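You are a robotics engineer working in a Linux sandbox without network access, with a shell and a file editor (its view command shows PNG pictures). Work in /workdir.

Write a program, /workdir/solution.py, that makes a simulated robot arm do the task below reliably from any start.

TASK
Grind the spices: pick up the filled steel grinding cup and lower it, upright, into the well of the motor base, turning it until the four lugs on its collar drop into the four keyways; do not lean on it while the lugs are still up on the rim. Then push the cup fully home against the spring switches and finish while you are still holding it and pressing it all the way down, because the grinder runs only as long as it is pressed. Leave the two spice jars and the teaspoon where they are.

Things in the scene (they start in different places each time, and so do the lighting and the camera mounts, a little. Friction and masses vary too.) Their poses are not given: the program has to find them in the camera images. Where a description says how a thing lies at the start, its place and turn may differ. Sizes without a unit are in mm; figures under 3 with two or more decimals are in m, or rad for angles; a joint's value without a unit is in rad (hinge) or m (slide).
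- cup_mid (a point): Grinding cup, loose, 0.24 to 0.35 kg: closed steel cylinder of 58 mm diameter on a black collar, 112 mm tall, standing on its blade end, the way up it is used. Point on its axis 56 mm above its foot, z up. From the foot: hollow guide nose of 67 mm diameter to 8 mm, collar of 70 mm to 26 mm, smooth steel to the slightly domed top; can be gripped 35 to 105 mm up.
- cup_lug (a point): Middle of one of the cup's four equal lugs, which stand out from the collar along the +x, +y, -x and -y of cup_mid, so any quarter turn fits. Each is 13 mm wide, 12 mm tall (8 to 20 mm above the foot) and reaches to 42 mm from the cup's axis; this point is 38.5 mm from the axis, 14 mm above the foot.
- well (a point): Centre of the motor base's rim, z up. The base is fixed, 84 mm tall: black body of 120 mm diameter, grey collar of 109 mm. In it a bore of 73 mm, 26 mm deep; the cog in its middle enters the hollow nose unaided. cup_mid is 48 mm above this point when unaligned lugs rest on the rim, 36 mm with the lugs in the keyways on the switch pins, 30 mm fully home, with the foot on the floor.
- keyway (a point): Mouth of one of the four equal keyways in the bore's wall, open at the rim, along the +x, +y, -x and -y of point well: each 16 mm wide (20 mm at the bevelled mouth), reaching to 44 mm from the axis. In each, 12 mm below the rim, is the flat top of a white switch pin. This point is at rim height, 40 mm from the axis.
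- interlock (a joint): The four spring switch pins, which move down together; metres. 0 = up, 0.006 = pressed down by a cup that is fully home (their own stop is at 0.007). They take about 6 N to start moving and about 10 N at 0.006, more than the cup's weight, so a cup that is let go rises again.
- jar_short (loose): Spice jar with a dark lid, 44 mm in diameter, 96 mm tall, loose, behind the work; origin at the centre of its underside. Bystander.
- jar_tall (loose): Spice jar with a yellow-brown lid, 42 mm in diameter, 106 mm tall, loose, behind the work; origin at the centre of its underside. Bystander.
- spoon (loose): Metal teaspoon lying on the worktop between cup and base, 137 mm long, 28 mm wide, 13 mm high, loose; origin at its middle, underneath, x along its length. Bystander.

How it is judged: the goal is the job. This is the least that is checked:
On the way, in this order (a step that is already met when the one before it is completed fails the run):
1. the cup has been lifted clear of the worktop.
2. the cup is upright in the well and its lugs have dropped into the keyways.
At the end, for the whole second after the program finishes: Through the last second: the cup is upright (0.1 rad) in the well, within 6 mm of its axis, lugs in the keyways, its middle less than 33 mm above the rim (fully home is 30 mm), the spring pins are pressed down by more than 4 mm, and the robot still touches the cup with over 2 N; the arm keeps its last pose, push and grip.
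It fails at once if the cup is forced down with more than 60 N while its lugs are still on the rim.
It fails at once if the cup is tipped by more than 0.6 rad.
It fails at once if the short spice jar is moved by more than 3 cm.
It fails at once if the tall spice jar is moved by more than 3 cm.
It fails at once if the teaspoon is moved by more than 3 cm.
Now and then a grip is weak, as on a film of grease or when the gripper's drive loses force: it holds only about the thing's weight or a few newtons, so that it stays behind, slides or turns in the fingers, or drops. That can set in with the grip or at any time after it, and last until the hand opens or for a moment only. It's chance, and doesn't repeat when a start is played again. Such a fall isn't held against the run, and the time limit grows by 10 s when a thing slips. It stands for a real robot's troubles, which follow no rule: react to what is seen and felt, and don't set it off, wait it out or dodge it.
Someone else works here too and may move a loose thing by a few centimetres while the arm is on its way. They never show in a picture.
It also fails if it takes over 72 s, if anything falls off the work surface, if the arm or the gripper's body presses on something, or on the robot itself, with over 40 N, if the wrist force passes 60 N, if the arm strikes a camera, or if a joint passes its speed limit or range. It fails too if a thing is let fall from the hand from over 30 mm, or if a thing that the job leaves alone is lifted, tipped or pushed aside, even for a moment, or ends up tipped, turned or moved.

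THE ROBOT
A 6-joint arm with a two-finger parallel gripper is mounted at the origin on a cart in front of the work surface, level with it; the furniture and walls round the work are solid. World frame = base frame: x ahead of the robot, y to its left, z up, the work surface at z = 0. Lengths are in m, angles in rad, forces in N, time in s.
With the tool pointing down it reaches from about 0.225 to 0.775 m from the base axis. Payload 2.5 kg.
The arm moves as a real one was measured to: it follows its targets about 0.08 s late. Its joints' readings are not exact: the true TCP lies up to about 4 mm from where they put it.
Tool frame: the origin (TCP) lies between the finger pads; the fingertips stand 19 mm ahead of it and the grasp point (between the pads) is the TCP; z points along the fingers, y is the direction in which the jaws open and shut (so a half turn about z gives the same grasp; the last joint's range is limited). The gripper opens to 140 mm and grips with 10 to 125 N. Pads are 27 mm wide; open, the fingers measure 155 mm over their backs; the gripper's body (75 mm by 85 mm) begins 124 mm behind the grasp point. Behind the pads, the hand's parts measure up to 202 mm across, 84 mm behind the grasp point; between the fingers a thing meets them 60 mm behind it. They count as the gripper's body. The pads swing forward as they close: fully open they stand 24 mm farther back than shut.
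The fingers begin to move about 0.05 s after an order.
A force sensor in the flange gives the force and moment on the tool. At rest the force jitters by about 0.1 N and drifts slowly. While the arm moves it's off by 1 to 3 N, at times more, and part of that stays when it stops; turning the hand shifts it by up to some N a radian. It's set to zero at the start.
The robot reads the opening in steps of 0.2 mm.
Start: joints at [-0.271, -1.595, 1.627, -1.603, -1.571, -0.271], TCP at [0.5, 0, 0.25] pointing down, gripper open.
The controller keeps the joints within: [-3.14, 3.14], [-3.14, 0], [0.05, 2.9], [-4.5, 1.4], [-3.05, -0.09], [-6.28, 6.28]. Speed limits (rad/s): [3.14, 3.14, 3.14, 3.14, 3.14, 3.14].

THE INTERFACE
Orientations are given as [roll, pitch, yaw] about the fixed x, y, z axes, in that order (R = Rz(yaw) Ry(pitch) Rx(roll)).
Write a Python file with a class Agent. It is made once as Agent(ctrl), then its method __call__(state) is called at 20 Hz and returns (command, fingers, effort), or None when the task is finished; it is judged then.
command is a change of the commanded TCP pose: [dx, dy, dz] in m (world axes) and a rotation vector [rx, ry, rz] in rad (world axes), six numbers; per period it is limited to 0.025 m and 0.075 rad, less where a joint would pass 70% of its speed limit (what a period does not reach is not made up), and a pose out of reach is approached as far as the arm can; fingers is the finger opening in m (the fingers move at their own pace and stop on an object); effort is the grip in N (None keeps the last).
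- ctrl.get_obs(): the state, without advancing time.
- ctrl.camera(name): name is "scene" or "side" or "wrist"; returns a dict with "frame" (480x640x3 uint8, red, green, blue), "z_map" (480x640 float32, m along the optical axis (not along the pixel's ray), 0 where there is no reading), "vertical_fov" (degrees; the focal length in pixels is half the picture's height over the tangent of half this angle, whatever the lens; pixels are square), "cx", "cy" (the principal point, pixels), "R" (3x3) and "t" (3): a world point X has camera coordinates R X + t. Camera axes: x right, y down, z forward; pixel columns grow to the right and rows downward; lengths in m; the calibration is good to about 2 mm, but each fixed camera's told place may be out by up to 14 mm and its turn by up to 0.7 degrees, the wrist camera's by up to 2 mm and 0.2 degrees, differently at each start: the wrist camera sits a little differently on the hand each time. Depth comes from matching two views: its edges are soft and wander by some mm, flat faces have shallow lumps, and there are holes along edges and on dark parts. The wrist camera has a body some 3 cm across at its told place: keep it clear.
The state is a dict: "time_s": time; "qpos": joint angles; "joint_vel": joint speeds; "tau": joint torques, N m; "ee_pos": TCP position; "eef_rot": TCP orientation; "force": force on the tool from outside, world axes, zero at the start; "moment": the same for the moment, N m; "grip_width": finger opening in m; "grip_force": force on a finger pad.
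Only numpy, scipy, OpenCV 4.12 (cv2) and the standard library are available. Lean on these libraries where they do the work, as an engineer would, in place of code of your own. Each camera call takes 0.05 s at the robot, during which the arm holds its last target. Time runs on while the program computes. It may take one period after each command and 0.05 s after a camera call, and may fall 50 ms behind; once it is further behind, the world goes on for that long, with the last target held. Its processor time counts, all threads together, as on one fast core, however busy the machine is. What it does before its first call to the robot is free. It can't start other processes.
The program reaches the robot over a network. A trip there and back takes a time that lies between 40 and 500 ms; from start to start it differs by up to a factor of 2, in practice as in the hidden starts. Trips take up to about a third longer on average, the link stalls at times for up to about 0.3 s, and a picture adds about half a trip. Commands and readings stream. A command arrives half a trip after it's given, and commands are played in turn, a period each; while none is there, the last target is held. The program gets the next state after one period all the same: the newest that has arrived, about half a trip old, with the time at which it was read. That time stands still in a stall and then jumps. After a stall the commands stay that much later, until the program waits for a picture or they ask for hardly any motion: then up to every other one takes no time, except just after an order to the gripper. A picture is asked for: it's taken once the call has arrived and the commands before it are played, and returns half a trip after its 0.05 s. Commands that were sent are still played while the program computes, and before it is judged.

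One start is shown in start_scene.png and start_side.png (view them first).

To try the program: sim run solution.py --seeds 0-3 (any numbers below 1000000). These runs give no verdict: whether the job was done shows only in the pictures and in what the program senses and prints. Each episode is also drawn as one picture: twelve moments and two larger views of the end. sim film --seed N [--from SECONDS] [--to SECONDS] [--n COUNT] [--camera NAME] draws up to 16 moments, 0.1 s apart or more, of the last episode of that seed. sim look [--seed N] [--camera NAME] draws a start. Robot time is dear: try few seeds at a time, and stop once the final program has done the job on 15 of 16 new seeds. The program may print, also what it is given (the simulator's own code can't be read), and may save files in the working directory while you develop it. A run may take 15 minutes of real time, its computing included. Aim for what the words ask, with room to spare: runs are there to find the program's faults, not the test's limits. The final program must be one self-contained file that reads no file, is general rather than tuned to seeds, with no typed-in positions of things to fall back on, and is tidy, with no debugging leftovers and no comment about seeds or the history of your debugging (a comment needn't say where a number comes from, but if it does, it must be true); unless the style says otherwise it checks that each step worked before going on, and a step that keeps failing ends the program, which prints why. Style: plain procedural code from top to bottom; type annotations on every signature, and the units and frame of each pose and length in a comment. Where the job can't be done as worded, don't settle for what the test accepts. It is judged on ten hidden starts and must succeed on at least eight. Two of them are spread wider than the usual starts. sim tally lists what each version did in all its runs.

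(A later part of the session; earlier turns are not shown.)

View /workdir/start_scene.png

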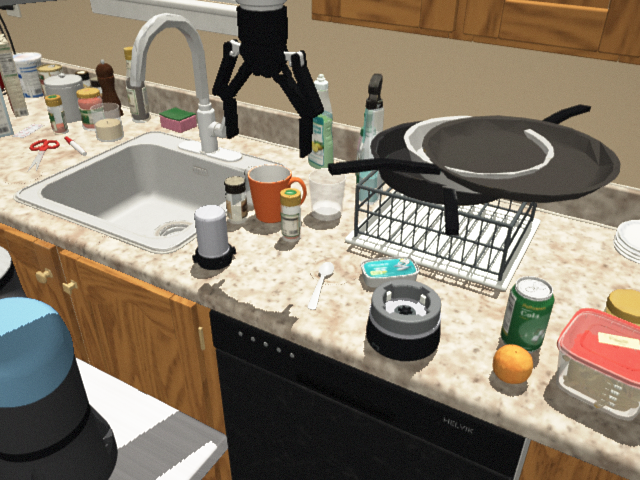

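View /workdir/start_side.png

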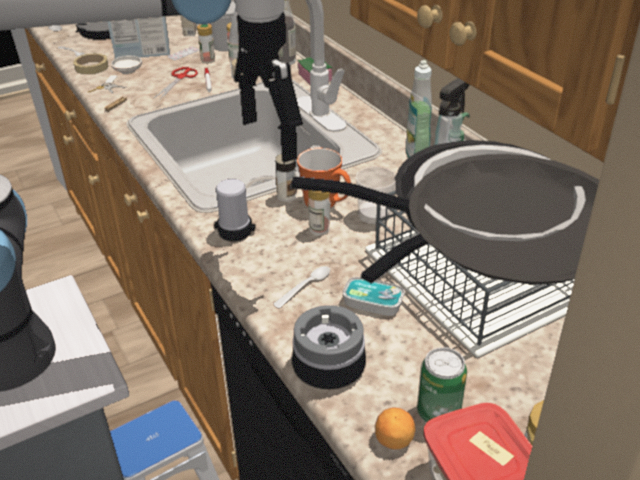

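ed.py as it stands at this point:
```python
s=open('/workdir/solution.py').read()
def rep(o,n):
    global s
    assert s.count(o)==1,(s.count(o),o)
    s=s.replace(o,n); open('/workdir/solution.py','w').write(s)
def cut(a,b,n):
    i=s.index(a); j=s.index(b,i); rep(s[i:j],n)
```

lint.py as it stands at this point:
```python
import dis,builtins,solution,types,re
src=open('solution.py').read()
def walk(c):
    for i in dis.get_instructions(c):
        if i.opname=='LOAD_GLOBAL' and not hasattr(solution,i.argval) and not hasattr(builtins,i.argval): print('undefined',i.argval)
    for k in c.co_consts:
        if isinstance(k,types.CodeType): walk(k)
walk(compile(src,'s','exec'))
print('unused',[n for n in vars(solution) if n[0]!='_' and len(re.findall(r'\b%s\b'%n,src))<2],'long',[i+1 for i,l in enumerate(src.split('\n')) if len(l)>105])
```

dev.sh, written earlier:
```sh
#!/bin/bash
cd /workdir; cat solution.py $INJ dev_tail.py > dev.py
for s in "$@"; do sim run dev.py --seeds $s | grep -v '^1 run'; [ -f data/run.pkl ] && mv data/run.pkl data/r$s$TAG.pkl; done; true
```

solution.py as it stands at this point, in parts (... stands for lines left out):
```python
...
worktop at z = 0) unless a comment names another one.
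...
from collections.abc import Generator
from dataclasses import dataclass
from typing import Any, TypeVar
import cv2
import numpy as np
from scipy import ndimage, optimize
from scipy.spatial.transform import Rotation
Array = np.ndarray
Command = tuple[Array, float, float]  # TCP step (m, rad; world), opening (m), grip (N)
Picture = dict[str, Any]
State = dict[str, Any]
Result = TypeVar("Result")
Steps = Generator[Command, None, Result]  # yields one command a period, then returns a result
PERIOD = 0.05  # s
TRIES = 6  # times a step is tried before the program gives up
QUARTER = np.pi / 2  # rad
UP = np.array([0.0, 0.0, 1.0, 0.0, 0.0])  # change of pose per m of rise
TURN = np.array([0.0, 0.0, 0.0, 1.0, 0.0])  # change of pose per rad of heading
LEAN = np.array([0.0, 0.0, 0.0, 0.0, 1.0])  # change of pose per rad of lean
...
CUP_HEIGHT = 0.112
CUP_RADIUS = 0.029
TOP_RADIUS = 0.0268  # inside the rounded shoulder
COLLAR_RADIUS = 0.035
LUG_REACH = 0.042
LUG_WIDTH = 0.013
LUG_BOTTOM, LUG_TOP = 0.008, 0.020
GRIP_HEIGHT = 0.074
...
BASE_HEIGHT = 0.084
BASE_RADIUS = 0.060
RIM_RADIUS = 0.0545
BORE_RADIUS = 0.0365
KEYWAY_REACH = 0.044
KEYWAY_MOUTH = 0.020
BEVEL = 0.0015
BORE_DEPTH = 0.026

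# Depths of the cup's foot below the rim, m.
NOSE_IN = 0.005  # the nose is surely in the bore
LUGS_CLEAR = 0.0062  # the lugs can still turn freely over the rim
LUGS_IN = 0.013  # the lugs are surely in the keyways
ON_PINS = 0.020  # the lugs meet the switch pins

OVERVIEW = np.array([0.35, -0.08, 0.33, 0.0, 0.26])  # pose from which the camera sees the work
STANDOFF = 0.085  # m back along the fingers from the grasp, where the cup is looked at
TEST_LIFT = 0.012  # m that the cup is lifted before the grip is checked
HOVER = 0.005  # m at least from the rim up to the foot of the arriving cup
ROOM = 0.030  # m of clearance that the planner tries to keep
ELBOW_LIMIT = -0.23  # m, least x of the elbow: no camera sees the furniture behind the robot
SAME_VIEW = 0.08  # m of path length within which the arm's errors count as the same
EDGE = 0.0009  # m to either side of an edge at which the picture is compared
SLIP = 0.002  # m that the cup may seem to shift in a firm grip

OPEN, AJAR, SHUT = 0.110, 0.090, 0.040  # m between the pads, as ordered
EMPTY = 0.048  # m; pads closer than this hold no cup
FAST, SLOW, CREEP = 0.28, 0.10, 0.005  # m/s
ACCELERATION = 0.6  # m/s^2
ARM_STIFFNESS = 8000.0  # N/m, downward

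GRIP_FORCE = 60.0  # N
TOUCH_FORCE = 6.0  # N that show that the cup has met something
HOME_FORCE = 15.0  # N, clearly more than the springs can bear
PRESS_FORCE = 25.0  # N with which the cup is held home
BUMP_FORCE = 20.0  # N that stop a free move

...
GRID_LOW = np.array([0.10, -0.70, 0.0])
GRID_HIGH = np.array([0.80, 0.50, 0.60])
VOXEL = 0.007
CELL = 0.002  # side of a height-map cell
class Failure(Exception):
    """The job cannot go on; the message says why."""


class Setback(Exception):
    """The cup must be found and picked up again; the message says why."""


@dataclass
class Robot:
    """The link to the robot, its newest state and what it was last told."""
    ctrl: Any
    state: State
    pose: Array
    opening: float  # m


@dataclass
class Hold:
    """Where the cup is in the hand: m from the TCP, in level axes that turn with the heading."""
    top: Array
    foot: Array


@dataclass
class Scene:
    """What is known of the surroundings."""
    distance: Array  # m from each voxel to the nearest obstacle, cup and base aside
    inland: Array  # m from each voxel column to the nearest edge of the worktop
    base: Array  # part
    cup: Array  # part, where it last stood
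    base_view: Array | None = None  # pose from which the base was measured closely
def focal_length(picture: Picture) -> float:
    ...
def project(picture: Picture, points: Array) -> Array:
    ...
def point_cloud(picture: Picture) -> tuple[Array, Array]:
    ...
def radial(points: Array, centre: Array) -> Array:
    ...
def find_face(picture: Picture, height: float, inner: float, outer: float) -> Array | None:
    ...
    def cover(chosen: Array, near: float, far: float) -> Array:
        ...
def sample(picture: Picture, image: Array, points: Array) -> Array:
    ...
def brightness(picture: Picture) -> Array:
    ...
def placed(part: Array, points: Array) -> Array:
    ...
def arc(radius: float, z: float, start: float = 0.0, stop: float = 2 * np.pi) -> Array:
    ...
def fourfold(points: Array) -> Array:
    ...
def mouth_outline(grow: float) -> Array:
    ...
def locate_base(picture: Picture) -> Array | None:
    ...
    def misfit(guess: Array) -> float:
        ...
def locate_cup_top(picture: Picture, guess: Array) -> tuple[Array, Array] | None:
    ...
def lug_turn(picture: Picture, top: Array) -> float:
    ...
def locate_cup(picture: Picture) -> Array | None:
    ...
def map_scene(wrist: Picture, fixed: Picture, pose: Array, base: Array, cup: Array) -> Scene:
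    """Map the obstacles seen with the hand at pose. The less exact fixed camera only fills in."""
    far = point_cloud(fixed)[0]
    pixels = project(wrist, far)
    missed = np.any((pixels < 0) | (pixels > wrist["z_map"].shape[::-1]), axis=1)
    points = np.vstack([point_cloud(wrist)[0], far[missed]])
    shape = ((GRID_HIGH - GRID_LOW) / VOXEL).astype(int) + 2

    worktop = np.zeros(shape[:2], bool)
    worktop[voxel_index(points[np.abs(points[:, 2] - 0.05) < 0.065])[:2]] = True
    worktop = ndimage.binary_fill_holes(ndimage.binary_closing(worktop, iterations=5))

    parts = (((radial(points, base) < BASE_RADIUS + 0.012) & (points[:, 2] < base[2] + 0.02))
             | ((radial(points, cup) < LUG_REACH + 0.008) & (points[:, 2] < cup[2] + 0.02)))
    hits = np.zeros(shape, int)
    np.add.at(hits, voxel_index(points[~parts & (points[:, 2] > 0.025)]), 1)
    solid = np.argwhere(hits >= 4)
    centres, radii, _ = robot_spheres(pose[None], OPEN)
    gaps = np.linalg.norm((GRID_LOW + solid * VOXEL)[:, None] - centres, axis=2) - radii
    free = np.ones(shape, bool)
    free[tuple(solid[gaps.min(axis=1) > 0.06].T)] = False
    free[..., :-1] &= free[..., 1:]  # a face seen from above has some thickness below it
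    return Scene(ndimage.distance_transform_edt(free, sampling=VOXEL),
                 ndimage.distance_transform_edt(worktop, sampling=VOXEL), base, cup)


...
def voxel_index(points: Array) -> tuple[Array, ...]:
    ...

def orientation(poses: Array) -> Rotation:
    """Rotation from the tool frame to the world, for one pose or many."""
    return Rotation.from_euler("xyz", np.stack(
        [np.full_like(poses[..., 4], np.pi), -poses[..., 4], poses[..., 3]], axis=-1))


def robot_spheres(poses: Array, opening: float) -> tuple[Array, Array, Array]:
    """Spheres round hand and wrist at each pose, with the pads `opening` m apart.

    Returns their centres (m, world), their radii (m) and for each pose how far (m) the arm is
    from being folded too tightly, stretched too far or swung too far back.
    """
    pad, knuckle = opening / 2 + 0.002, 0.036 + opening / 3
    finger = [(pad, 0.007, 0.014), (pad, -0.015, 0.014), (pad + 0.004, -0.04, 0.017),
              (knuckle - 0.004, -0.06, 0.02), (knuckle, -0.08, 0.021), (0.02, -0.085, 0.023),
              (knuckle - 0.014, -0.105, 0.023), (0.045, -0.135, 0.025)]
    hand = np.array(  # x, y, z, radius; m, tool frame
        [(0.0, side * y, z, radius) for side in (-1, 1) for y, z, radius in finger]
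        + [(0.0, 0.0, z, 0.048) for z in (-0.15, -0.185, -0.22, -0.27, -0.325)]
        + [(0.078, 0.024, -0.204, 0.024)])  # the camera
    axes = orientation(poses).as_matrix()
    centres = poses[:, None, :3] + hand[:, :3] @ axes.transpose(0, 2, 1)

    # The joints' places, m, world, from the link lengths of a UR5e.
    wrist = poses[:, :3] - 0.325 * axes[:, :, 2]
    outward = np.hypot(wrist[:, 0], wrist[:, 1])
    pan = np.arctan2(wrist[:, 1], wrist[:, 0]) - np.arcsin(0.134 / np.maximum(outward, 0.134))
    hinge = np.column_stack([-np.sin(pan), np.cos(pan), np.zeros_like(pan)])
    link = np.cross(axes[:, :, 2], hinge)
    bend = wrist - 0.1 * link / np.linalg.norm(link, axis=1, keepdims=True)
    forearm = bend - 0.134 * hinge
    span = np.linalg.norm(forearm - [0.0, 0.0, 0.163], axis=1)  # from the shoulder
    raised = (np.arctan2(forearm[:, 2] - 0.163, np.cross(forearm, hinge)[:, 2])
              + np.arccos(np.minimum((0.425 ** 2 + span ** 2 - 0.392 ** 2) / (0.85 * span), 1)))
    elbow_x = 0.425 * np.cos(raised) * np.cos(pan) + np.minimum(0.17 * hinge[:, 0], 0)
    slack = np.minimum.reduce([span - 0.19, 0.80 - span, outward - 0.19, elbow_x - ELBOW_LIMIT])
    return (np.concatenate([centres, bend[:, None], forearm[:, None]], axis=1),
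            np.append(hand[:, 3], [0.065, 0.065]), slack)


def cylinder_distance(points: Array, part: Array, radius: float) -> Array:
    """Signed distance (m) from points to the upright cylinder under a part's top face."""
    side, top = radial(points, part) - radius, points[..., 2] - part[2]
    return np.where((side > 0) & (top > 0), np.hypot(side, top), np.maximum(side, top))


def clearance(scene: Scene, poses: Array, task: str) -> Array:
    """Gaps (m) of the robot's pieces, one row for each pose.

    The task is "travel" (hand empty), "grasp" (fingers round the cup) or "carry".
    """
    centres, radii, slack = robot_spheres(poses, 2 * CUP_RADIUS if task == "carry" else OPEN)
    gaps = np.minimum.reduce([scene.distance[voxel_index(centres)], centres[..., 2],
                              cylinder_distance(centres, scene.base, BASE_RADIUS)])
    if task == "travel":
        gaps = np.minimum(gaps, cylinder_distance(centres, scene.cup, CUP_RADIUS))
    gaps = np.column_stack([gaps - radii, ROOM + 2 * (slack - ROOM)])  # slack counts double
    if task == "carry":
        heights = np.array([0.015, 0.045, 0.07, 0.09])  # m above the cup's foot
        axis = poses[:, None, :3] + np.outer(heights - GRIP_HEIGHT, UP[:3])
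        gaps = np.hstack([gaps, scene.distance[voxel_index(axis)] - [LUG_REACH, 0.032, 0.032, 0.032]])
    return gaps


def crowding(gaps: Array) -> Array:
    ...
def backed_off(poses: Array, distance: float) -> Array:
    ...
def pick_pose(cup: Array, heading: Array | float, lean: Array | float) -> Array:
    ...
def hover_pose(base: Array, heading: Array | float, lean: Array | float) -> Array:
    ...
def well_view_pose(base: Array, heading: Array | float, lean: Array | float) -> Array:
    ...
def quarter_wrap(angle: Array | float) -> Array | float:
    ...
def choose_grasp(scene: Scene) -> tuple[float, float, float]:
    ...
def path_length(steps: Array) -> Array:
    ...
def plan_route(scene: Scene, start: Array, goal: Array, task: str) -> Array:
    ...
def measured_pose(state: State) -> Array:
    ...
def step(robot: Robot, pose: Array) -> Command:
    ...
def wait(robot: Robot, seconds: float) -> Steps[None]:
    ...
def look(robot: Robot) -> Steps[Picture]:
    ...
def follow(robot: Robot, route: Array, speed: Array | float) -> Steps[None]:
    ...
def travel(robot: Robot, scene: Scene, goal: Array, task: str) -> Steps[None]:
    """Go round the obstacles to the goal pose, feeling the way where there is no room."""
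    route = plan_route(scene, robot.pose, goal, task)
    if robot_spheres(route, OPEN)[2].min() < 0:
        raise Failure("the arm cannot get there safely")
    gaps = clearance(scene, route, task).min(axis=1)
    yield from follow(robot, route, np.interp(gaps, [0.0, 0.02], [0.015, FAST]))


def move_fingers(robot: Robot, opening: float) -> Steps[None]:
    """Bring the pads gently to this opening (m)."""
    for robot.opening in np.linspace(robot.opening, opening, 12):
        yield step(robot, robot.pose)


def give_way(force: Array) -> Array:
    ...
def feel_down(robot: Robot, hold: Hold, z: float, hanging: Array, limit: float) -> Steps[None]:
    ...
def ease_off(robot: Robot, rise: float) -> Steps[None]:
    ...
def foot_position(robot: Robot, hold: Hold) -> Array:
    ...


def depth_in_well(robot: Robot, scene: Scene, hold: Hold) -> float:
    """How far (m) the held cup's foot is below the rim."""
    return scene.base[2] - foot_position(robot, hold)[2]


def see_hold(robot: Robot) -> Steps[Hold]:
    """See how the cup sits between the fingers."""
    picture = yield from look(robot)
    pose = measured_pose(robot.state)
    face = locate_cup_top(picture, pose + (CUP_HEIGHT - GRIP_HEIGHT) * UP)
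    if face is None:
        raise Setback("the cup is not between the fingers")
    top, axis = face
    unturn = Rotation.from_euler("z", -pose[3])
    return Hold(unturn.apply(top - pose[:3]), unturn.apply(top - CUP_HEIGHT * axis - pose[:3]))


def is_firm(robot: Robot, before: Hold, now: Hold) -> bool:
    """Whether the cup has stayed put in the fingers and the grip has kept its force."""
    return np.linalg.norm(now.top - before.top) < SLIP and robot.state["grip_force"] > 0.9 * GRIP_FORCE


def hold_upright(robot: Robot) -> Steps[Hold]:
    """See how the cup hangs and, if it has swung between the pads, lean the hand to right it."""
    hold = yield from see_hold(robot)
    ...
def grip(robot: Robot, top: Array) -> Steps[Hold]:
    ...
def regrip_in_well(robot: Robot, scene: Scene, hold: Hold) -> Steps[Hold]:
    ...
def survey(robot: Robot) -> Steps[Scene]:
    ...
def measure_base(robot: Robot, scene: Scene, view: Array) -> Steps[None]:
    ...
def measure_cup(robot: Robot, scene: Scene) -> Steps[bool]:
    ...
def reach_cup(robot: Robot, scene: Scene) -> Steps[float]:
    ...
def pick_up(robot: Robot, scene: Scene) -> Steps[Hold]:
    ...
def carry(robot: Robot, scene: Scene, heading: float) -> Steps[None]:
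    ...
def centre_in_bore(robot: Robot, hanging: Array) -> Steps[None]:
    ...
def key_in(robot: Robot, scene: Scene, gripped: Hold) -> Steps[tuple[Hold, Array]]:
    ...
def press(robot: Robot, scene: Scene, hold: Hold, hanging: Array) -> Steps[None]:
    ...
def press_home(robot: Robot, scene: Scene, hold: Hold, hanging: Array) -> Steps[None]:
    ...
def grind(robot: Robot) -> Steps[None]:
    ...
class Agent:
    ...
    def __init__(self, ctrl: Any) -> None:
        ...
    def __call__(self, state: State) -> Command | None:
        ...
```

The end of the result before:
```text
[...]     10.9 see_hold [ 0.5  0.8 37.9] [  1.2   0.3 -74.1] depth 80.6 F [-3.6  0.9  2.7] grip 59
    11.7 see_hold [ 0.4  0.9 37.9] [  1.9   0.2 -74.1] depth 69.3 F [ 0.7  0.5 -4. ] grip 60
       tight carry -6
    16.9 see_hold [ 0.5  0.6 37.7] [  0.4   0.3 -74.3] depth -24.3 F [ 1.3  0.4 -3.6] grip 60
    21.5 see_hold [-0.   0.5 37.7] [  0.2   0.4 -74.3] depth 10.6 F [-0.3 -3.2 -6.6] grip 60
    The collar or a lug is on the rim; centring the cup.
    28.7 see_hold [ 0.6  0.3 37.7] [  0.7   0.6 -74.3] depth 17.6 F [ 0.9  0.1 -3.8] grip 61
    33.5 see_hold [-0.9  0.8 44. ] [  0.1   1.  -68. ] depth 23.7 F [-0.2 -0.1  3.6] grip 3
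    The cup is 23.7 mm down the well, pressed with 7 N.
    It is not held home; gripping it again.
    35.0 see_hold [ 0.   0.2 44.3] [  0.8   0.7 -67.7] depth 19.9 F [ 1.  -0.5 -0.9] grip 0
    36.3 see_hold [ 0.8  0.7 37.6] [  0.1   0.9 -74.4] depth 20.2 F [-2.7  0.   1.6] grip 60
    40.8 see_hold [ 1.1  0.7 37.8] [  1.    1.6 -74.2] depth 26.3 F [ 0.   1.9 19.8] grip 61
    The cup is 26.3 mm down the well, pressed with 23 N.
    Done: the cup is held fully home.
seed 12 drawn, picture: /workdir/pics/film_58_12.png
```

```bash
cd /workdir; python3 - <<'E'
from ed import *
cut("def robot_spheres","    pad, knuckle",'''def arm_shape(poses: Array) -> Arm:
    """How the arm stands at each pose, from the link lengths of a UR5e."""
    fingers = orientation(poses).apply([0.0, 0.0, 1.0])
    wrist = poses[:, :3] - WRIST_TO_TCP * fingers  # m
    outward = np.hypot(wrist[:, 0], wrist[:, 1])  # m from the first joint's axis
    pan = np.arctan2(wrist[:, 1], wrist[:, 0]) - np.arcsin(np.minimum(WRIST_OFFSET / outward, 1))
    hinge = np.column_stack([-np.sin(pan), np.cos(pan), np.zeros_like(pan)])
    link = np.cross(fingers, hinge)
    link /= np.linalg.norm(link, axis=1, keepdims=True)
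    bend = wrist - WRIST_LINK * link  # m
    forearm_end = bend - WRIST_OFFSET * hinge  # m
    out, up = np.cross(forearm_end, hinge)[:, 2], forearm_end[:, 2] - SHOULDER_HEIGHT  # m
    span = np.hypot(out, up)  # m from the shoulder
    elbow = np.arccos(np.clip(
        (span ** 2 - UPPER_ARM ** 2 - FOREARM ** 2) / (2 * UPPER_ARM * FOREARM), -1, 1))
    raised = np.arctan2(up, out) + np.arctan2(np.sin(elbow), UPPER_ARM / FOREARM + np.cos(elbow))
    elbow_x = UPPER_ARM * np.cos(raised) * np.cos(pan) + np.minimum(ELBOW_WIDTH * hinge[:, 0], 0)  # m
    return Arm(
        np.stack([bend, forearm_end], axis=1),
        np.column_stack([pan, raised, elbow, raised - elbow - np.arcsin(link[:, 2]), pan - poses[:, 3]]),
        np.minimum.reduce([span - 0.19, 0.80 - span, outward - 0.19, elbow_x - ELBOW_LIMIT]))


def robot_spheres(poses: Array, opening: float) -> tuple[Array, Array]:
    """Centres and radii (m) of spheres round hand and wrist at each pose, pads `opening` m apart."""
''')
cut("    axes = orientation(poses).as_matrix()","def cylinder_distance",'''    centres = poses[:, None, :3] + hand[:, :3] @ orientation(poses).as_matrix().transpose(0, 2, 1)
    return np.hstack([centres, arm_shape(poses).wrist]), np.append(hand[:, 3], [0.065, 0.065])


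''')
rep("-0.27, -0.325)]","-0.27, -WRIST_TO_TCP)]")
rep("opening / 2 + 0.002, 0.036 + opening / 3","opening / 2 + 0.002, 0.036 + opening / 3  # m, tool y")
rep("centres, radii, _ = robot","centres, radii = robot")
rep('''centres, radii, slack = robot_spheres(poses, 2 * CUP_RADIUS if task == "carry" else OPEN)''','''centres, radii = robot_spheres(poses, 2 * CUP_RADIUS if task == "carry" else OPEN)''')
rep("ROOM + 2 * (slack - ROOM)]","2 * arm_shape(poses).slack - ROOM]")
cut("    if robot_spheres(route, OPEN)","def move_fingers",'''    arm = arm_shape(route)
    if arm.slack.min() < 0:
        raise Failure("the arm cannot get there safely")
    gaps = clearance(scene, route, task).min(axis=1)  # m
    turns = np.abs(np.gradient(arm.angles, axis=0)).max(axis=1)  # rad, of the busiest joint
    joint_limit = JOINT_SPEED * (path_length(np.gradient(route, axis=0)) + 1e-6) / (turns + 1e-6)  # m/s
    yield from follow(robot, route, np.minimum(np.interp(gaps, [0.0, 0.02], [0.015, FAST]), joint_limit))


''')
rep("OVERVIEW = np","""# The arm, m.
SHOULDER_HEIGHT, UPPER_ARM, FOREARM, ELBOW_WIDTH = 0.163, 0.425, 0.392, 0.17
WRIST_OFFSET, WRIST_LINK, WRIST_TO_TCP = 0.134, 0.100, 0.325

OVERVIEW = np""")
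rep("ACCELERATION = 0.6  # m/s^2\n","ACCELERATION = 0.6  # m/s^2\nJOINT_SPEED = 1.3  # rad/s\n")
rep('''@dataclass
class Hold:''','''@dataclass
class Arm:
    """The arm's shape, one row for each of several poses."""
    wrist: Array  # m, centres of the two wrist housings behind the hand
    angles: Array  # rad, which change about as fast as the joints that move most
    slack: Array  # m from being folded too tightly, stretched too far or swung too far back


@dataclass
class Hold:''')
cut("def see_hold","def is_firm",'''def see_hold(robot: Robot) -> Steps[Hold]:
    """See how the cup sits between the fingers."""
    for _ in range(TRIES):
        picture = yield from look(robot)
        pose = measured_pose(robot.state)
        face = locate_cup_top(picture, pose + (CUP_HEIGHT - GRIP_HEIGHT) * UP)
        if face is not None:
            top, axis = Rotation.from_euler("z", -pose[3]).apply([face[0] - pose[:3], face[1]])
            return Hold(top, top - CUP_HEIGHT * axis)
        if not EMPTY < robot.state["grip_width"] < 2 * COLLAR_RADIUS:
            raise Setback("the cup is not between the fingers")
    raise Failure("the cup in the fingers cannot be made out")


''')
E
python3 lint.py; python3 - <<'E'
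from solution import *
import pickle
d=pickle.load(open('data/r12e.pkl','rb')); P=np.array([measured_pose(x[0]) for x in d['log']]); Q=np.array([x[0]['qpos'] for x in d['log']])
print(np.ptp(arm_shape(P).angles*[1,-1,1,1,1]-Q[:,[0,1,2,3,5]],axis=0))
E
INJ=inj4.py TAG=d ./dev.sh 15; cat solution.py
```

```text
unused ['Agent'] long []
[0.00440824 0.00391411 0.00912608 0.02547052 0.67857664]
seed 15: ran (25.28 s, 1.32 s of it while the program computed)
  peaks (forces smoothed over 0.04 s; joint_speed as a share of its limit): {'wrist_N': 23.0, 'joint_speed': 0.4}
  printed:
    1.7 survey [ 441.7 -230.6   83.    47.9] [537.  113.7 110.1  18.5]
    4.6 measure_base [ 443.1 -232.1   83.3   48.3] from [19.4 20. ]
    7.5 measure_cup [539.7 115.1 112.1  19.5] from [-10.  20.]
    9.2 measure_cup [540.6 115.3 112.3  19. ] from [-10.  20.]
    10.6 see_hold [-0.   2.3 37.6] [ -0.4   1.8 -74.4] depth 83.1 F [-1.4 -1.2  5.2] grip 60
    11.5 see_hold [ 0.1  1.8 37.5] [ -0.6   1.3 -74.5] depth 71.9 F [ 0.3 -0.8 -2.4] grip 60
    14.5 see_hold [ 0.2  1.8 37.5] [ -0.4   1.6 -74.5] depth -24.1 F [-1.7  0.1 -2.7] grip 60
    17.7 see_hold [ 1.1  2.4 19.3] [ -0.    1.4 -92.7] depth 19.6 F [-0.6 -0.9  0.2] grip 1
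    The cup has slipped; gripping it again in the well.
    19.2 see_hold [ 0.8  0.6 19. ] [ -0.1   0.8 -93. ] depth 19.9 F [-1.3 -0.1  0.3] grip 0
    20.8 see_hold [ 0.1  2.1 37.3] [ -1.    1.9 -74.7] depth 20.2 F [-0.4 -1.3  3.9] grip 60
    23.8 see_hold [ 0.2  1.9 37.4] [ -0.8   1.8 -74.6] depth 26.0 F [-4.5  0.9 19. ] grip 61
    The cup is 26.0 mm down the well, pressed with 22 N.
    Done: the cup is held fully home.
seed 15 drawn, picture: /workdir/pics/film_59_15.png
"""Put the grinding cup into the motor base and hold it pressed down.

Units are m, rad, N and s. Everything is in the world frame (x ahead, y left, z up,
worktop at z = 0) unless a comment names another one.

A *pose* is the hand's [x, y, z, heading, lean]: the TCP in m, then in rad the hand's turn
about the vertical and the angle by which the fingers point forward of straight down. Leaning
lets the hand reach under things that overhang the worktop. The jaws always close level.

A *part* is the [x, y, z, turn] of the cup or the base: the middle of its top face in m, then
in rad the direction of one lug or keyway.
"""
from collections.abc import Generator
from dataclasses import dataclass
from typing import Any, TypeVar

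import cv2
import numpy as np
from scipy import ndimage, optimize
from scipy.spatial.transform import Rotation

Array = np.ndarray
Command = tuple[Array, float, float]  # TCP step (m, rad; world), opening (m), grip (N)
Picture = dict[str, Any]
State = dict[str, Any]
Result = TypeVar("Result")
Steps = Generator[Command, None, Result]  # yields one command a period, then returns a result

PERIOD = 0.05  # s
TRIES = 6  # times a step is tried before the program gives up
QUARTER = np.pi / 2  # rad
UP = np.array([0.0, 0.0, 1.0, 0.0, 0.0])  # change of pose per m of rise
TURN = np.array([0.0, 0.0, 0.0, 1.0, 0.0])  # change of pose per rad of heading
LEAN = np.array([0.0, 0.0, 0.0, 0.0, 1.0])  # change of pose per rad of lean

# The cup, m: radii from its axis, heights above its foot.
CUP_HEIGHT = 0.112
CUP_RADIUS = 0.029
TOP_RADIUS = 0.0268  # inside the rounded shoulder
COLLAR_RADIUS = 0.035
LUG_REACH = 0.042
LUG_WIDTH = 0.013
LUG_BOTTOM, LUG_TOP = 0.008, 0.020
GRIP_HEIGHT = 0.074

# The base, m: radii from its axis, depths below its rim.
BASE_HEIGHT = 0.084
BASE_RADIUS = 0.060
RIM_RADIUS = 0.0545
BORE_RADIUS = 0.0365
KEYWAY_REACH = 0.044
KEYWAY_MOUTH = 0.020
BEVEL = 0.0015
BORE_DEPTH = 0.026

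# Depths of the cup's foot below the rim, m.
NOSE_IN = 0.005  # the nose is surely in the bore
LUGS_CLEAR = 0.0062  # the lugs can still turn freely over the rim
LUGS_IN = 0.013  # the lugs are surely in the keyways
ON_PINS = 0.020  # the lugs meet the switch pins

# The arm, m.
SHOULDER_HEIGHT, UPPER_ARM, FOREARM, ELBOW_WIDTH = 0.163, 0.425, 0.392, 0.17
WRIST_OFFSET, WRIST_LINK, WRIST_TO_TCP = 0.134, 0.100, 0.325

OVERVIEW = np.array([0.35, -0.08, 0.33, 0.0, 0.26])  # pose from which the camera sees the work
STANDOFF = 0.085  # m back along the fingers from the grasp, where the cup is looked at
TEST_LIFT = 0.012  # m that the cup is lifted before the grip is checked
HOVER = 0.005  # m at least from the rim up to the foot of the arriving cup
ROOM = 0.030  # m of clearance that the planner tries to keep
ELBOW_LIMIT = -0.23  # m, least x of the elbow: no camera sees the furniture behind the robot
SAME_VIEW = 0.08  # m of path length within which the arm's errors count as the same
EDGE = 0.0009  # m to either side of an edge at which the picture is compared
SLIP = 0.002  # m that the cup may seem to shift in a firm grip

OPEN, AJAR, SHUT = 0.110, 0.090, 0.040  # m between the pads, as ordered
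EMPTY = 0.048  # m; pads closer than this hold no cup
FAST, SLOW, CREEP = 0.28, 0.10, 0.005  # m/s
ACCELERATION = 0.6  # m/s^2
JOINT_SPEED = 1.3  # rad/s
ARM_STIFFNESS = 8000.0  # N/m, downward

GRIP_FORCE = 60.0  # N
TOUCH_FORCE = 6.0  # N that show that the cup has met something
HOME_FORCE = 15.0  # N, clearly more than the springs can bear
PRESS_FORCE = 25.0  # N with which the cup is held home
BUMP_FORCE = 20.0  # N that stop a free move

# The mapped space, m.
GRID_LOW = np.array([0.10, -0.70, 0.0])
GRID_HIGH = np.array([0.80, 0.50, 0.60])
VOXEL = 0.007
CELL = 0.002  # side of a height-map cell


class Failure(Exception):
    """The job cannot go on; the message says why."""


class Setback(Exception):
    """The cup must be found and picked up again; the message says why."""


@dataclass
class Robot:
    """The link to the robot, its newest state and what it was last told."""
    ctrl: Any
    state: State
    pose: Array
    opening: float  # m


@dataclass
class Arm:
    """The arm's shape, one row for each of several poses."""
    wrist: Array  # m, centres of the two wrist housings behind the hand
    angles: Array  # rad, which change about as fast as the joints that move most
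    slack: Array  # m from being folded too tightly, stretched too far or swung too far back


@dataclass
class Hold:
    """Where the cup is in the hand: m from the TCP, in level axes that turn with the heading."""
    top: Array
    foot: Array


@dataclass
class Scene:
    """What is known of the surroundings."""
    distance: Array  # m from each voxel to the nearest obstacle, cup and base aside
    inland: Array  # m from each voxel column to the nearest edge of the worktop
    base: Array  # part
    cup: Array  # part, where it last stood
    base_view: Array | None = None  # pose from which the base was measured closely


# ---------------------------------------------------------------- seeing

def focal_length(picture: Picture) -> float:
    """Focal length in pixels."""
    return picture["z_map"].shape[0] / 2 / np.tan(np.radians(picture["vertical_fov"]) / 2)


def project(picture: Picture, points: Array) -> Array:
    """Pixel [column, row] of world points (m)."""
    seen = points @ picture["R"].T + picture["t"]  # m, camera frame
    return seen[..., :2] / seen[..., 2:] * focal_length(picture) + [picture["cx"], picture["cy"]]


def point_cloud(picture: Picture) -> tuple[Array, Array]:
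    """World points (m) in the mapped area and their colours, without the smear at depth edges."""
    depth = picture["z_map"]
    window = np.ones((3, 3), np.uint8)
    spread = cv2.dilate(depth, window) - cv2.erode(np.where(depth > 0, depth, depth.max()), window)
    rows, columns = np.nonzero((depth > 0) & (spread < 0.04 * depth))
    rays = np.column_stack([columns - picture["cx"], rows - picture["cy"],
                            np.full(len(rows), focal_length(picture))]) / focal_length(picture)
    points = (rays * depth[rows, columns, None] - picture["t"]) @ picture["R"]
    inside = np.all(points < GRID_HIGH, axis=1) & np.all(points[:, :2] > GRID_LOW[:2], axis=1)
    return points[inside], picture["frame"][rows[inside], columns[inside]]


def radial(points: Array, centre: Array) -> Array:
    """Level distance (m) of points from the vertical through centre."""
    return np.hypot(points[..., 0] - centre[0], points[..., 1] - centre[1])


def find_face(picture: Picture, height: float, inner: float, outer: float) -> Array | None:
    """Rough middle [x, y, z] (m) of a free-standing grey ring or disc of this height and radii (m)."""
    points, colours = point_cloud(picture)
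    cells = ((points[:, :2] - GRID_LOW[:2]) / CELL).astype(int)
    steps = np.arange(-40, 41) * CELL
    radii = np.hypot(*np.meshgrid(steps, steps))

    def cover(chosen: Array, near: float, far: float) -> Array:
        """Share of the ring from near to far (m) round each cell that the chosen points fill."""
        filled = np.zeros(((GRID_HIGH - GRID_LOW)[:2] / CELL).astype(int) + 1, np.float32)
        filled[tuple(cells[chosen].T)] = 1
        ring = ((radii >= near) & (radii < far)).astype(np.float32)
        return cv2.filter2D(filled, -1, ring / max(ring.sum(), 1), borderType=cv2.BORDER_CONSTANT)

    above = points[:, 2] - height
    grey = np.ptp(colours, axis=1) < 0.25 * colours.max(axis=1) + 12
    level = np.abs(above) < 0.008
    score = (cover(level & grey, inner, outer) - cover(level, 0.0, inner - 0.006)
             - cover(np.abs(above) < 0.015, outer + 0.003, outer + 0.012)
             - 2 * cover(~grey & (np.abs(above + 0.025) < 0.035), 0.0, outer + 0.008))
    if score.max() < 0.45:
        return None
    middle = GRID_LOW[:2] + (np.array(np.unravel_index(score.argmax(), score.shape)) + 0.5) * CELL
    reach = radial(points, middle)
    face = level & (reach > 1.12 * inner) & (reach < outer - 0.005)
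    return np.append(middle, np.median(points[face, 2]))


def sample(picture: Picture, image: Array, points: Array) -> Array:
    """Values of a one-channel image where the world points (m) appear in the picture."""
    pixels = project(picture, points)
    return ndimage.map_coordinates(image, [pixels[..., 1], pixels[..., 0]], order=1, mode="nearest")


def brightness(picture: Picture) -> Array:
    """The picture in grey levels."""
    return cv2.cvtColor(picture["frame"], cv2.COLOR_RGB2GRAY).astype(np.float32)


def placed(part: Array, points: Array) -> Array:
    """World points (m) of points given in the frame of a part, or of a pose without its lean."""
    return points @ Rotation.from_euler("z", part[3]).as_matrix().T + part[:3]


def arc(radius: float, z: float, start: float = 0.0, stop: float = 2 * np.pi) -> Array:
    """Points (m, part frame) about 2 mm apart on a level arc between two angles (rad)."""
    angles = np.linspace(start, stop, int((stop - start) * 18))
    return np.column_stack([radius * np.cos(angles), radius * np.sin(angles), np.full_like(angles, z)])


def fourfold(points: Array) -> Array:
    """The points (m, part frame) repeated at every quarter turn."""
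    return np.vstack([placed(np.array([0.0, 0.0, 0.0, k * QUARTER]), points) for k in range(4)])


def mouth_outline(grow: float) -> Array:
    """Points (m, base frame) on the rim's inner edge round bore and keyways, `grow` m outside it."""
    side, back = KEYWAY_MOUTH / 2 + grow, KEYWAY_REACH + BEVEL + grow
    return fourfold(np.vstack([
        arc(BORE_RADIUS + BEVEL + grow, 0.0, 0.33, QUARTER - 0.33),
        np.linspace([back, -0.008, 0.0], [back, 0.008, 0.0], 8),
        np.linspace([0.039, side, 0.0], [KEYWAY_REACH, side, 0.0], 6),
        np.linspace([0.039, -side, 0.0], [KEYWAY_REACH, -side, 0.0], 6)]))


def locate_base(picture: Picture) -> Array | None:
    """The base as a part: found by depth, then fitted to the edges of its rim in the picture."""
    middle = find_face(picture, BASE_HEIGHT, BORE_RADIUS, RIM_RADIUS)
    if middle is None:
        return None
    image = cv2.GaussianBlur(np.log(brightness(picture) + 20), (0, 0), 0.7)
    mouth = np.array([mouth_outline(EDGE), mouth_outline(-EDGE)])
    outside = np.array([arc(RIM_RADIUS + grow, -0.001) for grow in (EDGE, -EDGE)])

    def misfit(guess: Array) -> float:
        """Least where a rim at [x, y, turn] is brighter than its mouth and unlike its surround."""
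        part = np.insert(guess, 2, middle[2])
        rim, hollow = sample(picture, image, placed(part, mouth))
        beyond, within = sample(picture, image, placed(part, outside))
        return -np.tanh(3 * (rim - hollow)).mean() - 0.7 * np.tanh(3 * np.abs(beyond - within)).mean()

    rough = min((np.append(middle[:2], turn) for turn in np.linspace(0, QUARTER, 30)), key=misfit)
    fit = optimize.minimize(misfit, rough, method="Nelder-Mead",
                            options={"initial_simplex": rough + np.eye(4, 3) * [0.001, 0.001, 0.03]})
    return np.insert(fit.x, 2, middle[2])


def locate_cup_top(picture: Picture, guess: Array) -> tuple[Array, Array] | None:
    """Middle (m) and upward normal of the cup's top face, near or somewhat below a guess (m)."""
    image = cv2.blur(brightness(picture), (3, 3))
    steel = np.percentile(sample(picture, image, guess[:3] + arc(0.018, 0.0)), 80)
    light = (image > 0.3 * steel).astype(np.uint8)  # leaves out fingers and other black things
    points = point_cloud({**picture, "z_map": picture["z_map"] * light})[0]
    near = points[(radial(points, guess) < 0.06) & (np.abs(points[:, 2] - guess[2] + 0.015) < 0.04)]
    unsmeared = sample(picture, cv2.erode(light, np.ones((9, 9), np.uint8)), near) > 0
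    middle = guess[:2]
    for _ in range(4):
        face = near[unsmeared & (radial(near, middle) < 0.019)]
        if len(face) < 100:
            return None
        level = np.abs(near[:, 2] - np.percentile(face[:, 2], 50, method="nearest")) < 0.005
        disc = near[level & (radial(near, middle) < CUP_RADIUS + 0.005), :2]
        outline = cv2.convexHull(disc.astype(np.float32))[:, 0]
        middle = optimize.least_squares(lambda centre: radial(outline, centre) - TOP_RADIUS,
                                        disc.mean(axis=0), loss="cauchy", f_scale=0.001).x
    *slope, height = optimize.least_squares(
        lambda plane: (face[:, :2] - middle) @ plane[:2] + plane[2] - face[:, 2],
        [0.0, 0.0, np.median(face[:, 2])], loss="cauchy", f_scale=0.0003).x
    normal = np.array([-slope[0], -slope[1], 1.0])
    return np.append(middle, height), normal / np.linalg.norm(normal)


def lug_turn(picture: Picture, top: Array) -> float:
    """Turn (rad) at which the lugs of the cup standing under top (m) cover the most black."""
    image = brightness(picture)
    cup = np.append(top, 0.0)
    worktop = np.percentile(sample(picture, image, placed(cup, arc(0.065, -CUP_HEIGHT))), 80)
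    collar = np.percentile(sample(picture, image, placed(cup, arc(0.034, LUG_TOP - CUP_HEIGHT))), 5)
    shade = (image - collar) / max(worktop - collar, 1.0)  # glare on the lens lightens black
    black = np.clip((0.3 - shade) / 0.1, -1, 1).astype(np.float32)
    for radius, height in ((CUP_RADIUS, CUP_HEIGHT), (COLLAR_RADIUS + 0.001, 0.026)):
        ends = np.vstack([arc(radius, z - CUP_HEIGHT) for z in (0.003, height)])
        hull = cv2.convexHull(np.rint(project(picture, placed(cup, ends))).astype(np.int32))
        cv2.fillConvexPoly(black, hull, 0.0)  # the round body tells nothing of the turn
    lugs = fourfold(np.stack(np.meshgrid(
        np.linspace(COLLAR_RADIUS + 0.002, LUG_REACH - 0.001, 4),
< truncated lines 315-560 >
...("the hand ran into something")
        if robot.state["grip_width"] < EMPTY:
            raise Setback("the cup dropped out of the fingers")
        yield step(robot, np.array([np.interp(mark, marks, column) for column in route.T]))


def travel(robot: Robot, scene: Scene, goal: Array, task: str) -> Steps[None]:
    """Go round the obstacles to the goal pose, feeling the way where there is no room."""
    route = plan_route(scene, robot.pose, goal, task)
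    arm = arm_shape(route)
    if arm.slack.min() < 0:
        raise Failure("the arm cannot get there safely")
    gaps = clearance(scene, route, task).min(axis=1)  # m
    turns = np.abs(np.gradient(arm.angles, axis=0)).max(axis=1)  # rad, of the busiest joint
    joint_limit = JOINT_SPEED * (path_length(np.gradient(route, axis=0)) + 1e-6) / (turns + 1e-6)  # m/s
    yield from follow(robot, route, np.minimum(np.interp(gaps, [0.0, 0.02], [0.015, FAST]), joint_limit))


def move_fingers(robot: Robot, opening: float) -> Steps[None]:
    """Bring the pads gently to this opening (m)."""
    for robot.opening in np.linspace(robot.opening, opening, 12):
        yield step(robot, robot.pose)


def give_way(force: Array) -> Array:
    """Change of pose, for one period, that eases a sideways force (N) on the cup."""
    excess = force[:2] - np.clip(force[:2], -2.0, 2.0)
    return np.append(8e-6 * excess, np.zeros(3))


def feel_down(robot: Robot, hold: Hold, z: float, hanging: Array, limit: float) -> Steps[None]:
    """Lower the cup until its foot is at height z (m) or something bears it with `limit` N.

    hanging is the force reading (N) with the cup in the air. The command never runs far
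    ahead of the last reading, which bounds the force when the link stalls.
    """
    lead = (limit + 5.0) / ARM_STIFFNESS  # m
    for _ in range(round(8.0 / PERIOD)):
        force = robot.state["force"] - hanging
        if force[2] > limit or foot_position(robot, hold)[2] < z:
            break
        pose = robot.pose + give_way(force)
        pose[2] = max(pose[2] - CREEP * PERIOD, robot.state["ee_pos"][2] - lead)
        yield step(robot, pose)


def ease_off(robot: Robot, rise: float) -> Steps[None]:
    """Stop pushing down and then rise by this much (m)."""
    goal = robot.pose + (robot.state["ee_pos"][2] - robot.pose[2] + rise) * UP
    for pose in np.linspace(robot.pose, goal, 6)[1:]:
        yield step(robot, pose)


# ---------------------------------------------------------------- holding the cup

def foot_position(robot: Robot, hold: Hold) -> Array:
    """Middle (m) of the held cup's foot."""
    return placed(measured_pose(robot.state), hold.foot)


def depth_in_well(robot: Robot, scene: Scene, hold: Hold) -> float:
    """How far (m) the held cup's foot is below the rim."""
    return scene.base[2] - foot_position(robot, hold)[2]


def see_hold(robot: Robot) -> Steps[Hold]:
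    """See how the cup sits between the fingers."""
    for _ in range(TRIES):
        picture = yield from look(robot)
        pose = measured_pose(robot.state)
        face = locate_cup_top(picture, pose + (CUP_HEIGHT - GRIP_HEIGHT) * UP)
        if face is not None:
            top, axis = Rotation.from_euler("z", -pose[3]).apply([face[0] - pose[:3], face[1]])
            return Hold(top, top - CUP_HEIGHT * axis)
        if not EMPTY < robot.state["grip_width"] < 2 * COLLAR_RADIUS:
            raise Setback("the cup is not between the fingers")
    raise Failure("the cup in the fingers cannot be made out")


def is_firm(robot: Robot, before: Hold, now: Hold) -> bool:
    """Whether the cup has stayed put in the fingers and the grip has kept its force."""
    return np.linalg.norm(now.top - before.top) < SLIP and robot.state["grip_force"] > 0.9 * GRIP_FORCE


def hold_upright(robot: Robot) -> Steps[Hold]:
    """See how the cup hangs and, if it has swung between the pads, lean the hand to right it."""
    hold = yield from see_hold(robot)
    swing = np.arcsin((hold.foot[0] - hold.top[0]) / CUP_HEIGHT)  # rad, foot forward
    if abs(swing) < 0.035:
        return hold
    print("The cup has swung in the fingers; righting it.")
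    yield from follow(robot, robot.pose - swing * LEAN, SLOW)
    return (yield from see_hold(robot))


def grip(robot: Robot, top: Array) -> Steps[Hold]:
    """Centre the open fingers on the cup whose top is at this point (m), and close them."""
    yield from follow(robot, pick_pose(top, *robot.pose[3:]), SLOW)
    yield from move_fingers(robot, SHUT)
    return (yield from see_hold(robot))


def regrip_in_well(robot: Robot, scene: Scene, hold: Hold) -> Steps[Hold]:
    """Let the cup stand by itself in the well and grip it anew."""
    yield from ease_off(robot, max(depth_in_well(robot, scene, hold) - ON_PINS, 0.0))
    yield from move_fingers(robot, AJAR)
    standing = yield from see_hold(robot)
    return (yield from grip(robot, placed(measured_pose(robot.state), standing.top)))


# ---------------------------------------------------------------- the job

def survey(robot: Robot) -> Steps[Scene]:
    """Rise for a view of the whole work, find base and cup and map what is round them."""
    base = cup = None
    for aside in (0.0, -0.14, 0.14):  # m; another viewpoint shows what an overhang hides
        yield from follow(robot, OVERVIEW + [abs(aside) / 4, aside, 0.0, 0.0, 0.0], FAST)
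        picture = yield from look(robot)
        base = locate_base(picture) if base is None else base
        cup = locate_cup(picture) if cup is None else cup
        if base is not None and cup is not None:
            return map_scene(picture, robot.ctrl.camera("scene"), robot.pose, base, cup)
    raise Failure(f"the {'base' if base is None else 'cup'} cannot be seen")


def measure_base(robot: Robot, scene: Scene, view: Array) -> Steps[None]:
    """Measure the well from a pose close to that of the insertion, so the arm's errors cancel."""
    yield from travel(robot, scene, view, "travel")
    for _ in range(TRIES):
        base = locate_base((yield from look(robot)))
        if base is not None and radial(base, scene.base) < 0.015:
            scene.base, scene.base_view = base, view
            return
    raise Failure("the well cannot be made out from close by")


def measure_cup(robot: Robot, scene: Scene) -> Steps[bool]:
    """Measure the standing cup; return whether it is where it was expected."""
    cup = locate_cup((yield from look(robot)))
    if cup is None:
        raise Setback("the cup is out of sight")
    expected, scene.cup = scene.cup, cup
    return radial(cup, expected) < 0.010 and abs(quarter_wrap(cup[3] - expected[3])) < 0.12


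def reach_cup(robot: Robot, scene: Scene) -> Steps[float]:
    """Put the open fingers round the cup; return the heading (rad) planned for the well."""
    for _ in range(TRIES):
        lean, heading, well_heading = choose_grasp(scene)
        view = well_view_pose(scene.base, well_heading, lean)
        if scene.base_view is None or path_length(view - scene.base_view) > SAME_VIEW:
            yield from measure_base(robot, scene, view)
        standoff = backed_off(pick_pose(scene.cup, heading, lean), STANDOFF)
        yield from travel(robot, scene, standoff, "travel")
        if (yield from measure_cup(robot, scene)):
            yield from follow(robot, pick_pose(scene.cup, heading, lean), SLOW)
            if (yield from measure_cup(robot, scene)):
                return well_heading
            yield from follow(robot, standoff, SLOW)
        print("The cup has moved; planning again.")
    raise Failure("the cup is never where it was last seen")


def pick_up(robot: Robot, scene: Scene) -> Steps[Hold]:
    """Grip the cup and lift it a little; if it slips, stand it down and grip again."""
    for _ in range(TRIES):
        gripped = yield from grip(robot, scene.cup)
        yield from follow(robot, robot.pose + TEST_LIFT * UP, SLOW)
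        lifted = yield from see_hold(robot)
        if is_firm(robot, gripped, lifted):
            return lifted
        print("The grip is weak; standing the cup down to grip it again.")
        yield from feel_down(robot, lifted, scene.cup[2] - CUP_HEIGHT + 0.001,
                             robot.state["force"], TOUCH_FORCE)
        yield from move_fingers(robot, OPEN)
        yield from measure_cup(robot, scene)
    raise Failure("the cup keeps slipping out of the grip")


def carry(robot: Robot, scene: Scene, heading: float) -> Steps[None]:
    """Bring the cup over the well, turned near this heading (rad) so that lugs face keyways."""
    heading += quarter_wrap(scene.base[3] - scene.cup[3] - (heading - robot.pose[3]))
    heights = np.linspace(HOVER, 0.025, 6)  # m from the rim up to the foot
    hovers = hover_pose(scene.base, heading, robot.pose[4]) + np.outer(heights - HOVER, UP)
    cost = crowding(clearance(scene, hovers, "carry")).sum(axis=1) + 0.5 * crowding(heights)
    yield from travel(robot, scene, hovers[cost.argmin()], "carry")


def centre_in_bore(robot: Robot, hanging: Array) -> Steps[None]:
    """Circle the nose in the bore, giving way to the wall, which leaves it in the middle."""
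    middle = robot.pose
    for share in np.linspace(0, 1, 60):
        radius = 0.003 * min(5 * share, 1, 10 * (1 - share))  # m, up to the nose's play
        angle = 5 * np.pi * share  # rad
        middle = middle + 3 * give_way(robot.state["force"] - hanging)
        yield step(robot, middle + [radius * np.cos(angle), radius * np.sin(angle), 0.0, 0.0, 0.0])


def key_in(robot: Robot, scene: Scene, gripped: Hold) -> Steps[tuple[Hold, Array]]:
    """Lower the cup lightly, turning it while it stops on the rim, until the lugs are in.

    Returns the hold and the force reading (N) with the cup in the air.
    """
    shifts = [0.0045 * np.array([np.cos(angle), np.sin(angle)])  # m, to find the bore
              for angle in np.radians([0, 120, 240, 60, 180, 300])]
    twists = [0.0, 0.08, -0.08, 0.16, -0.16, 0.24, -0.24, 0.32, -0.32]  # rad, to find the keyways
    aim = scene.base[:2]  # m, where the foot goes down
    heading = matched = robot.pose[3]  # rad
    hold = yield from hold_upright(robot)
    hanging = robot.state["force"]
    for _ in range(len(shifts) + len(twists) + TRIES):
        if depth_in_well(robot, scene, hold) > NOSE_IN and not is_firm(robot, gripped, hold):
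            print("The cup has slipped; gripping it again in the well.")
            gripped = hold = yield from regrip_in_well(robot, scene, hold)
        depth = depth_in_well(robot, scene, hold)
        if depth > LUGS_IN:
            return hold, hanging

        foot = np.append(aim, scene.base[2] + (-LUGS_CLEAR if depth > NOSE_IN else 0.003))  # m
        if foot[2] > foot_position(robot, hold)[2]:
            yield from ease_off(robot, foot[2] - foot_position(robot, hold)[2])
        start = placed(np.append(foot, heading), -hold.foot)  # m, TCP
        yield from follow(robot, np.append(start, [heading, robot.pose[4]]), SLOW)
        yield from wait(robot, 0.4)
        yield from feel_down(robot, hold, scene.base[2] - ON_PINS + 0.003, hanging, TOUCH_FORCE)
        yield from ease_off(robot, 0.0)

        before, hold = hold, (yield from see_hold(robot))
        depth = depth_in_well(robot, scene, hold)
        if depth > LUGS_IN or np.linalg.norm(hold.top - before.top) > SLIP:
            continue
        if not (twists if depth > NOSE_IN else shifts):
            break
        if depth <= NOSE_IN:
            print("The nose is on the rim; shifting the cup.")
            aim = scene.base[:2] + shifts.pop(0)
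        elif twist := twists.pop(0):
            print("The lugs are on the rim; turning the cup.")
            heading = matched + twist
        else:
            print("The collar or a lug is on the rim; centring the cup.")
            yield from ease_off(robot, depth - LUGS_CLEAR)
            yield from centre_in_bore(robot, hanging)
            aim = placed(robot.pose, hold.foot)[:2]
    raise Failure("the cup does not go into the well")


def press(robot: Robot, scene: Scene, hold: Hold, hanging: Array) -> Steps[None]:
    """Push through the springs until the force is steady, or the fingers slide down the cup."""
    yield from feel_down(robot, hold, scene.base[2] - BORE_DEPTH + 0.002, hanging, HOME_FORCE)
    steady = 0.0  # s
    for _ in range(round(5.0 / PERIOD)):
        force = robot.state["force"] - hanging
        steady = steady + PERIOD if abs(force[2] - PRESS_FORCE) < 3.0 else 0.0
        if steady > 0.5 or depth_in_well(robot, scene, hold) > BORE_DEPTH + 0.003:
            break
        yield step(robot, robot.pose + give_way(force) + 6e-6 * (force[2] - PRESS_FORCE) * UP)


def press_home(robot: Robot, scene: Scene, hold: Hold, hanging: Array) -> Steps[None]:
    """Press the cup onto the floor of the well and confirm it by sight and by force."""
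    for _ in range(TRIES):
        yield from press(robot, scene, hold, hanging)
        before, hold = hold, (yield from see_hold(robot))
        depth, force = depth_in_well(robot, scene, hold), robot.state["force"][2] - hanging[2]
        print(f"The cup is {1000 * depth:.1f} mm down the well, pressed with {force:.0f} N.")
        if depth > BORE_DEPTH - 0.002 and force > HOME_FORCE and is_firm(robot, before, hold):
            return
        print("It is not held home; gripping it again.")
        hold = yield from regrip_in_well(robot, scene, hold)
    raise Failure("the cup cannot be pressed home")


def grind(robot: Robot) -> Steps[None]:
    """The whole job; after a setback it looks for the cup and starts over."""
    scene = yield from survey(robot)
    for attempt in range(TRIES):
        try:
            if attempt:
                yield from travel(robot, scene, OVERVIEW, "travel")
                yield from measure_cup(robot, scene)
            heading = yield from reach_cup(robot, scene)
            hold = yield from pick_up(robot, scene)
            yield from carry(robot, scene, heading)
            hold, hanging = yield from key_in(robot, scene, hold)
            yield from press_home(robot, scene, hold, hanging)
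            print("Done: the cup is held fully home.")
            return
        except Setback as setback:
            print(f"Setback: {setback}.")
            yield from move_fingers(robot, OPEN)
            cup = locate_cup((yield from look(robot)))
            scene.cup = scene.cup if cup is None else cup
    raise Failure("too many setbacks")


class Agent:
    """Plays the job's commands, one a period."""

    def __init__(self, ctrl: Any) -> None:
        state = ctrl.get_obs()
        self.robot = Robot(ctrl, state, measured_pose(state), OPEN)
        self.commands = grind(self.robot)

    def __call__(self, state: State) -> Command | None:
        self.robot.state = state
        try:
            return next(self.commands, None)
        except Failure as failure:
            print(f"Giving up: {failure}.")
            return None
```

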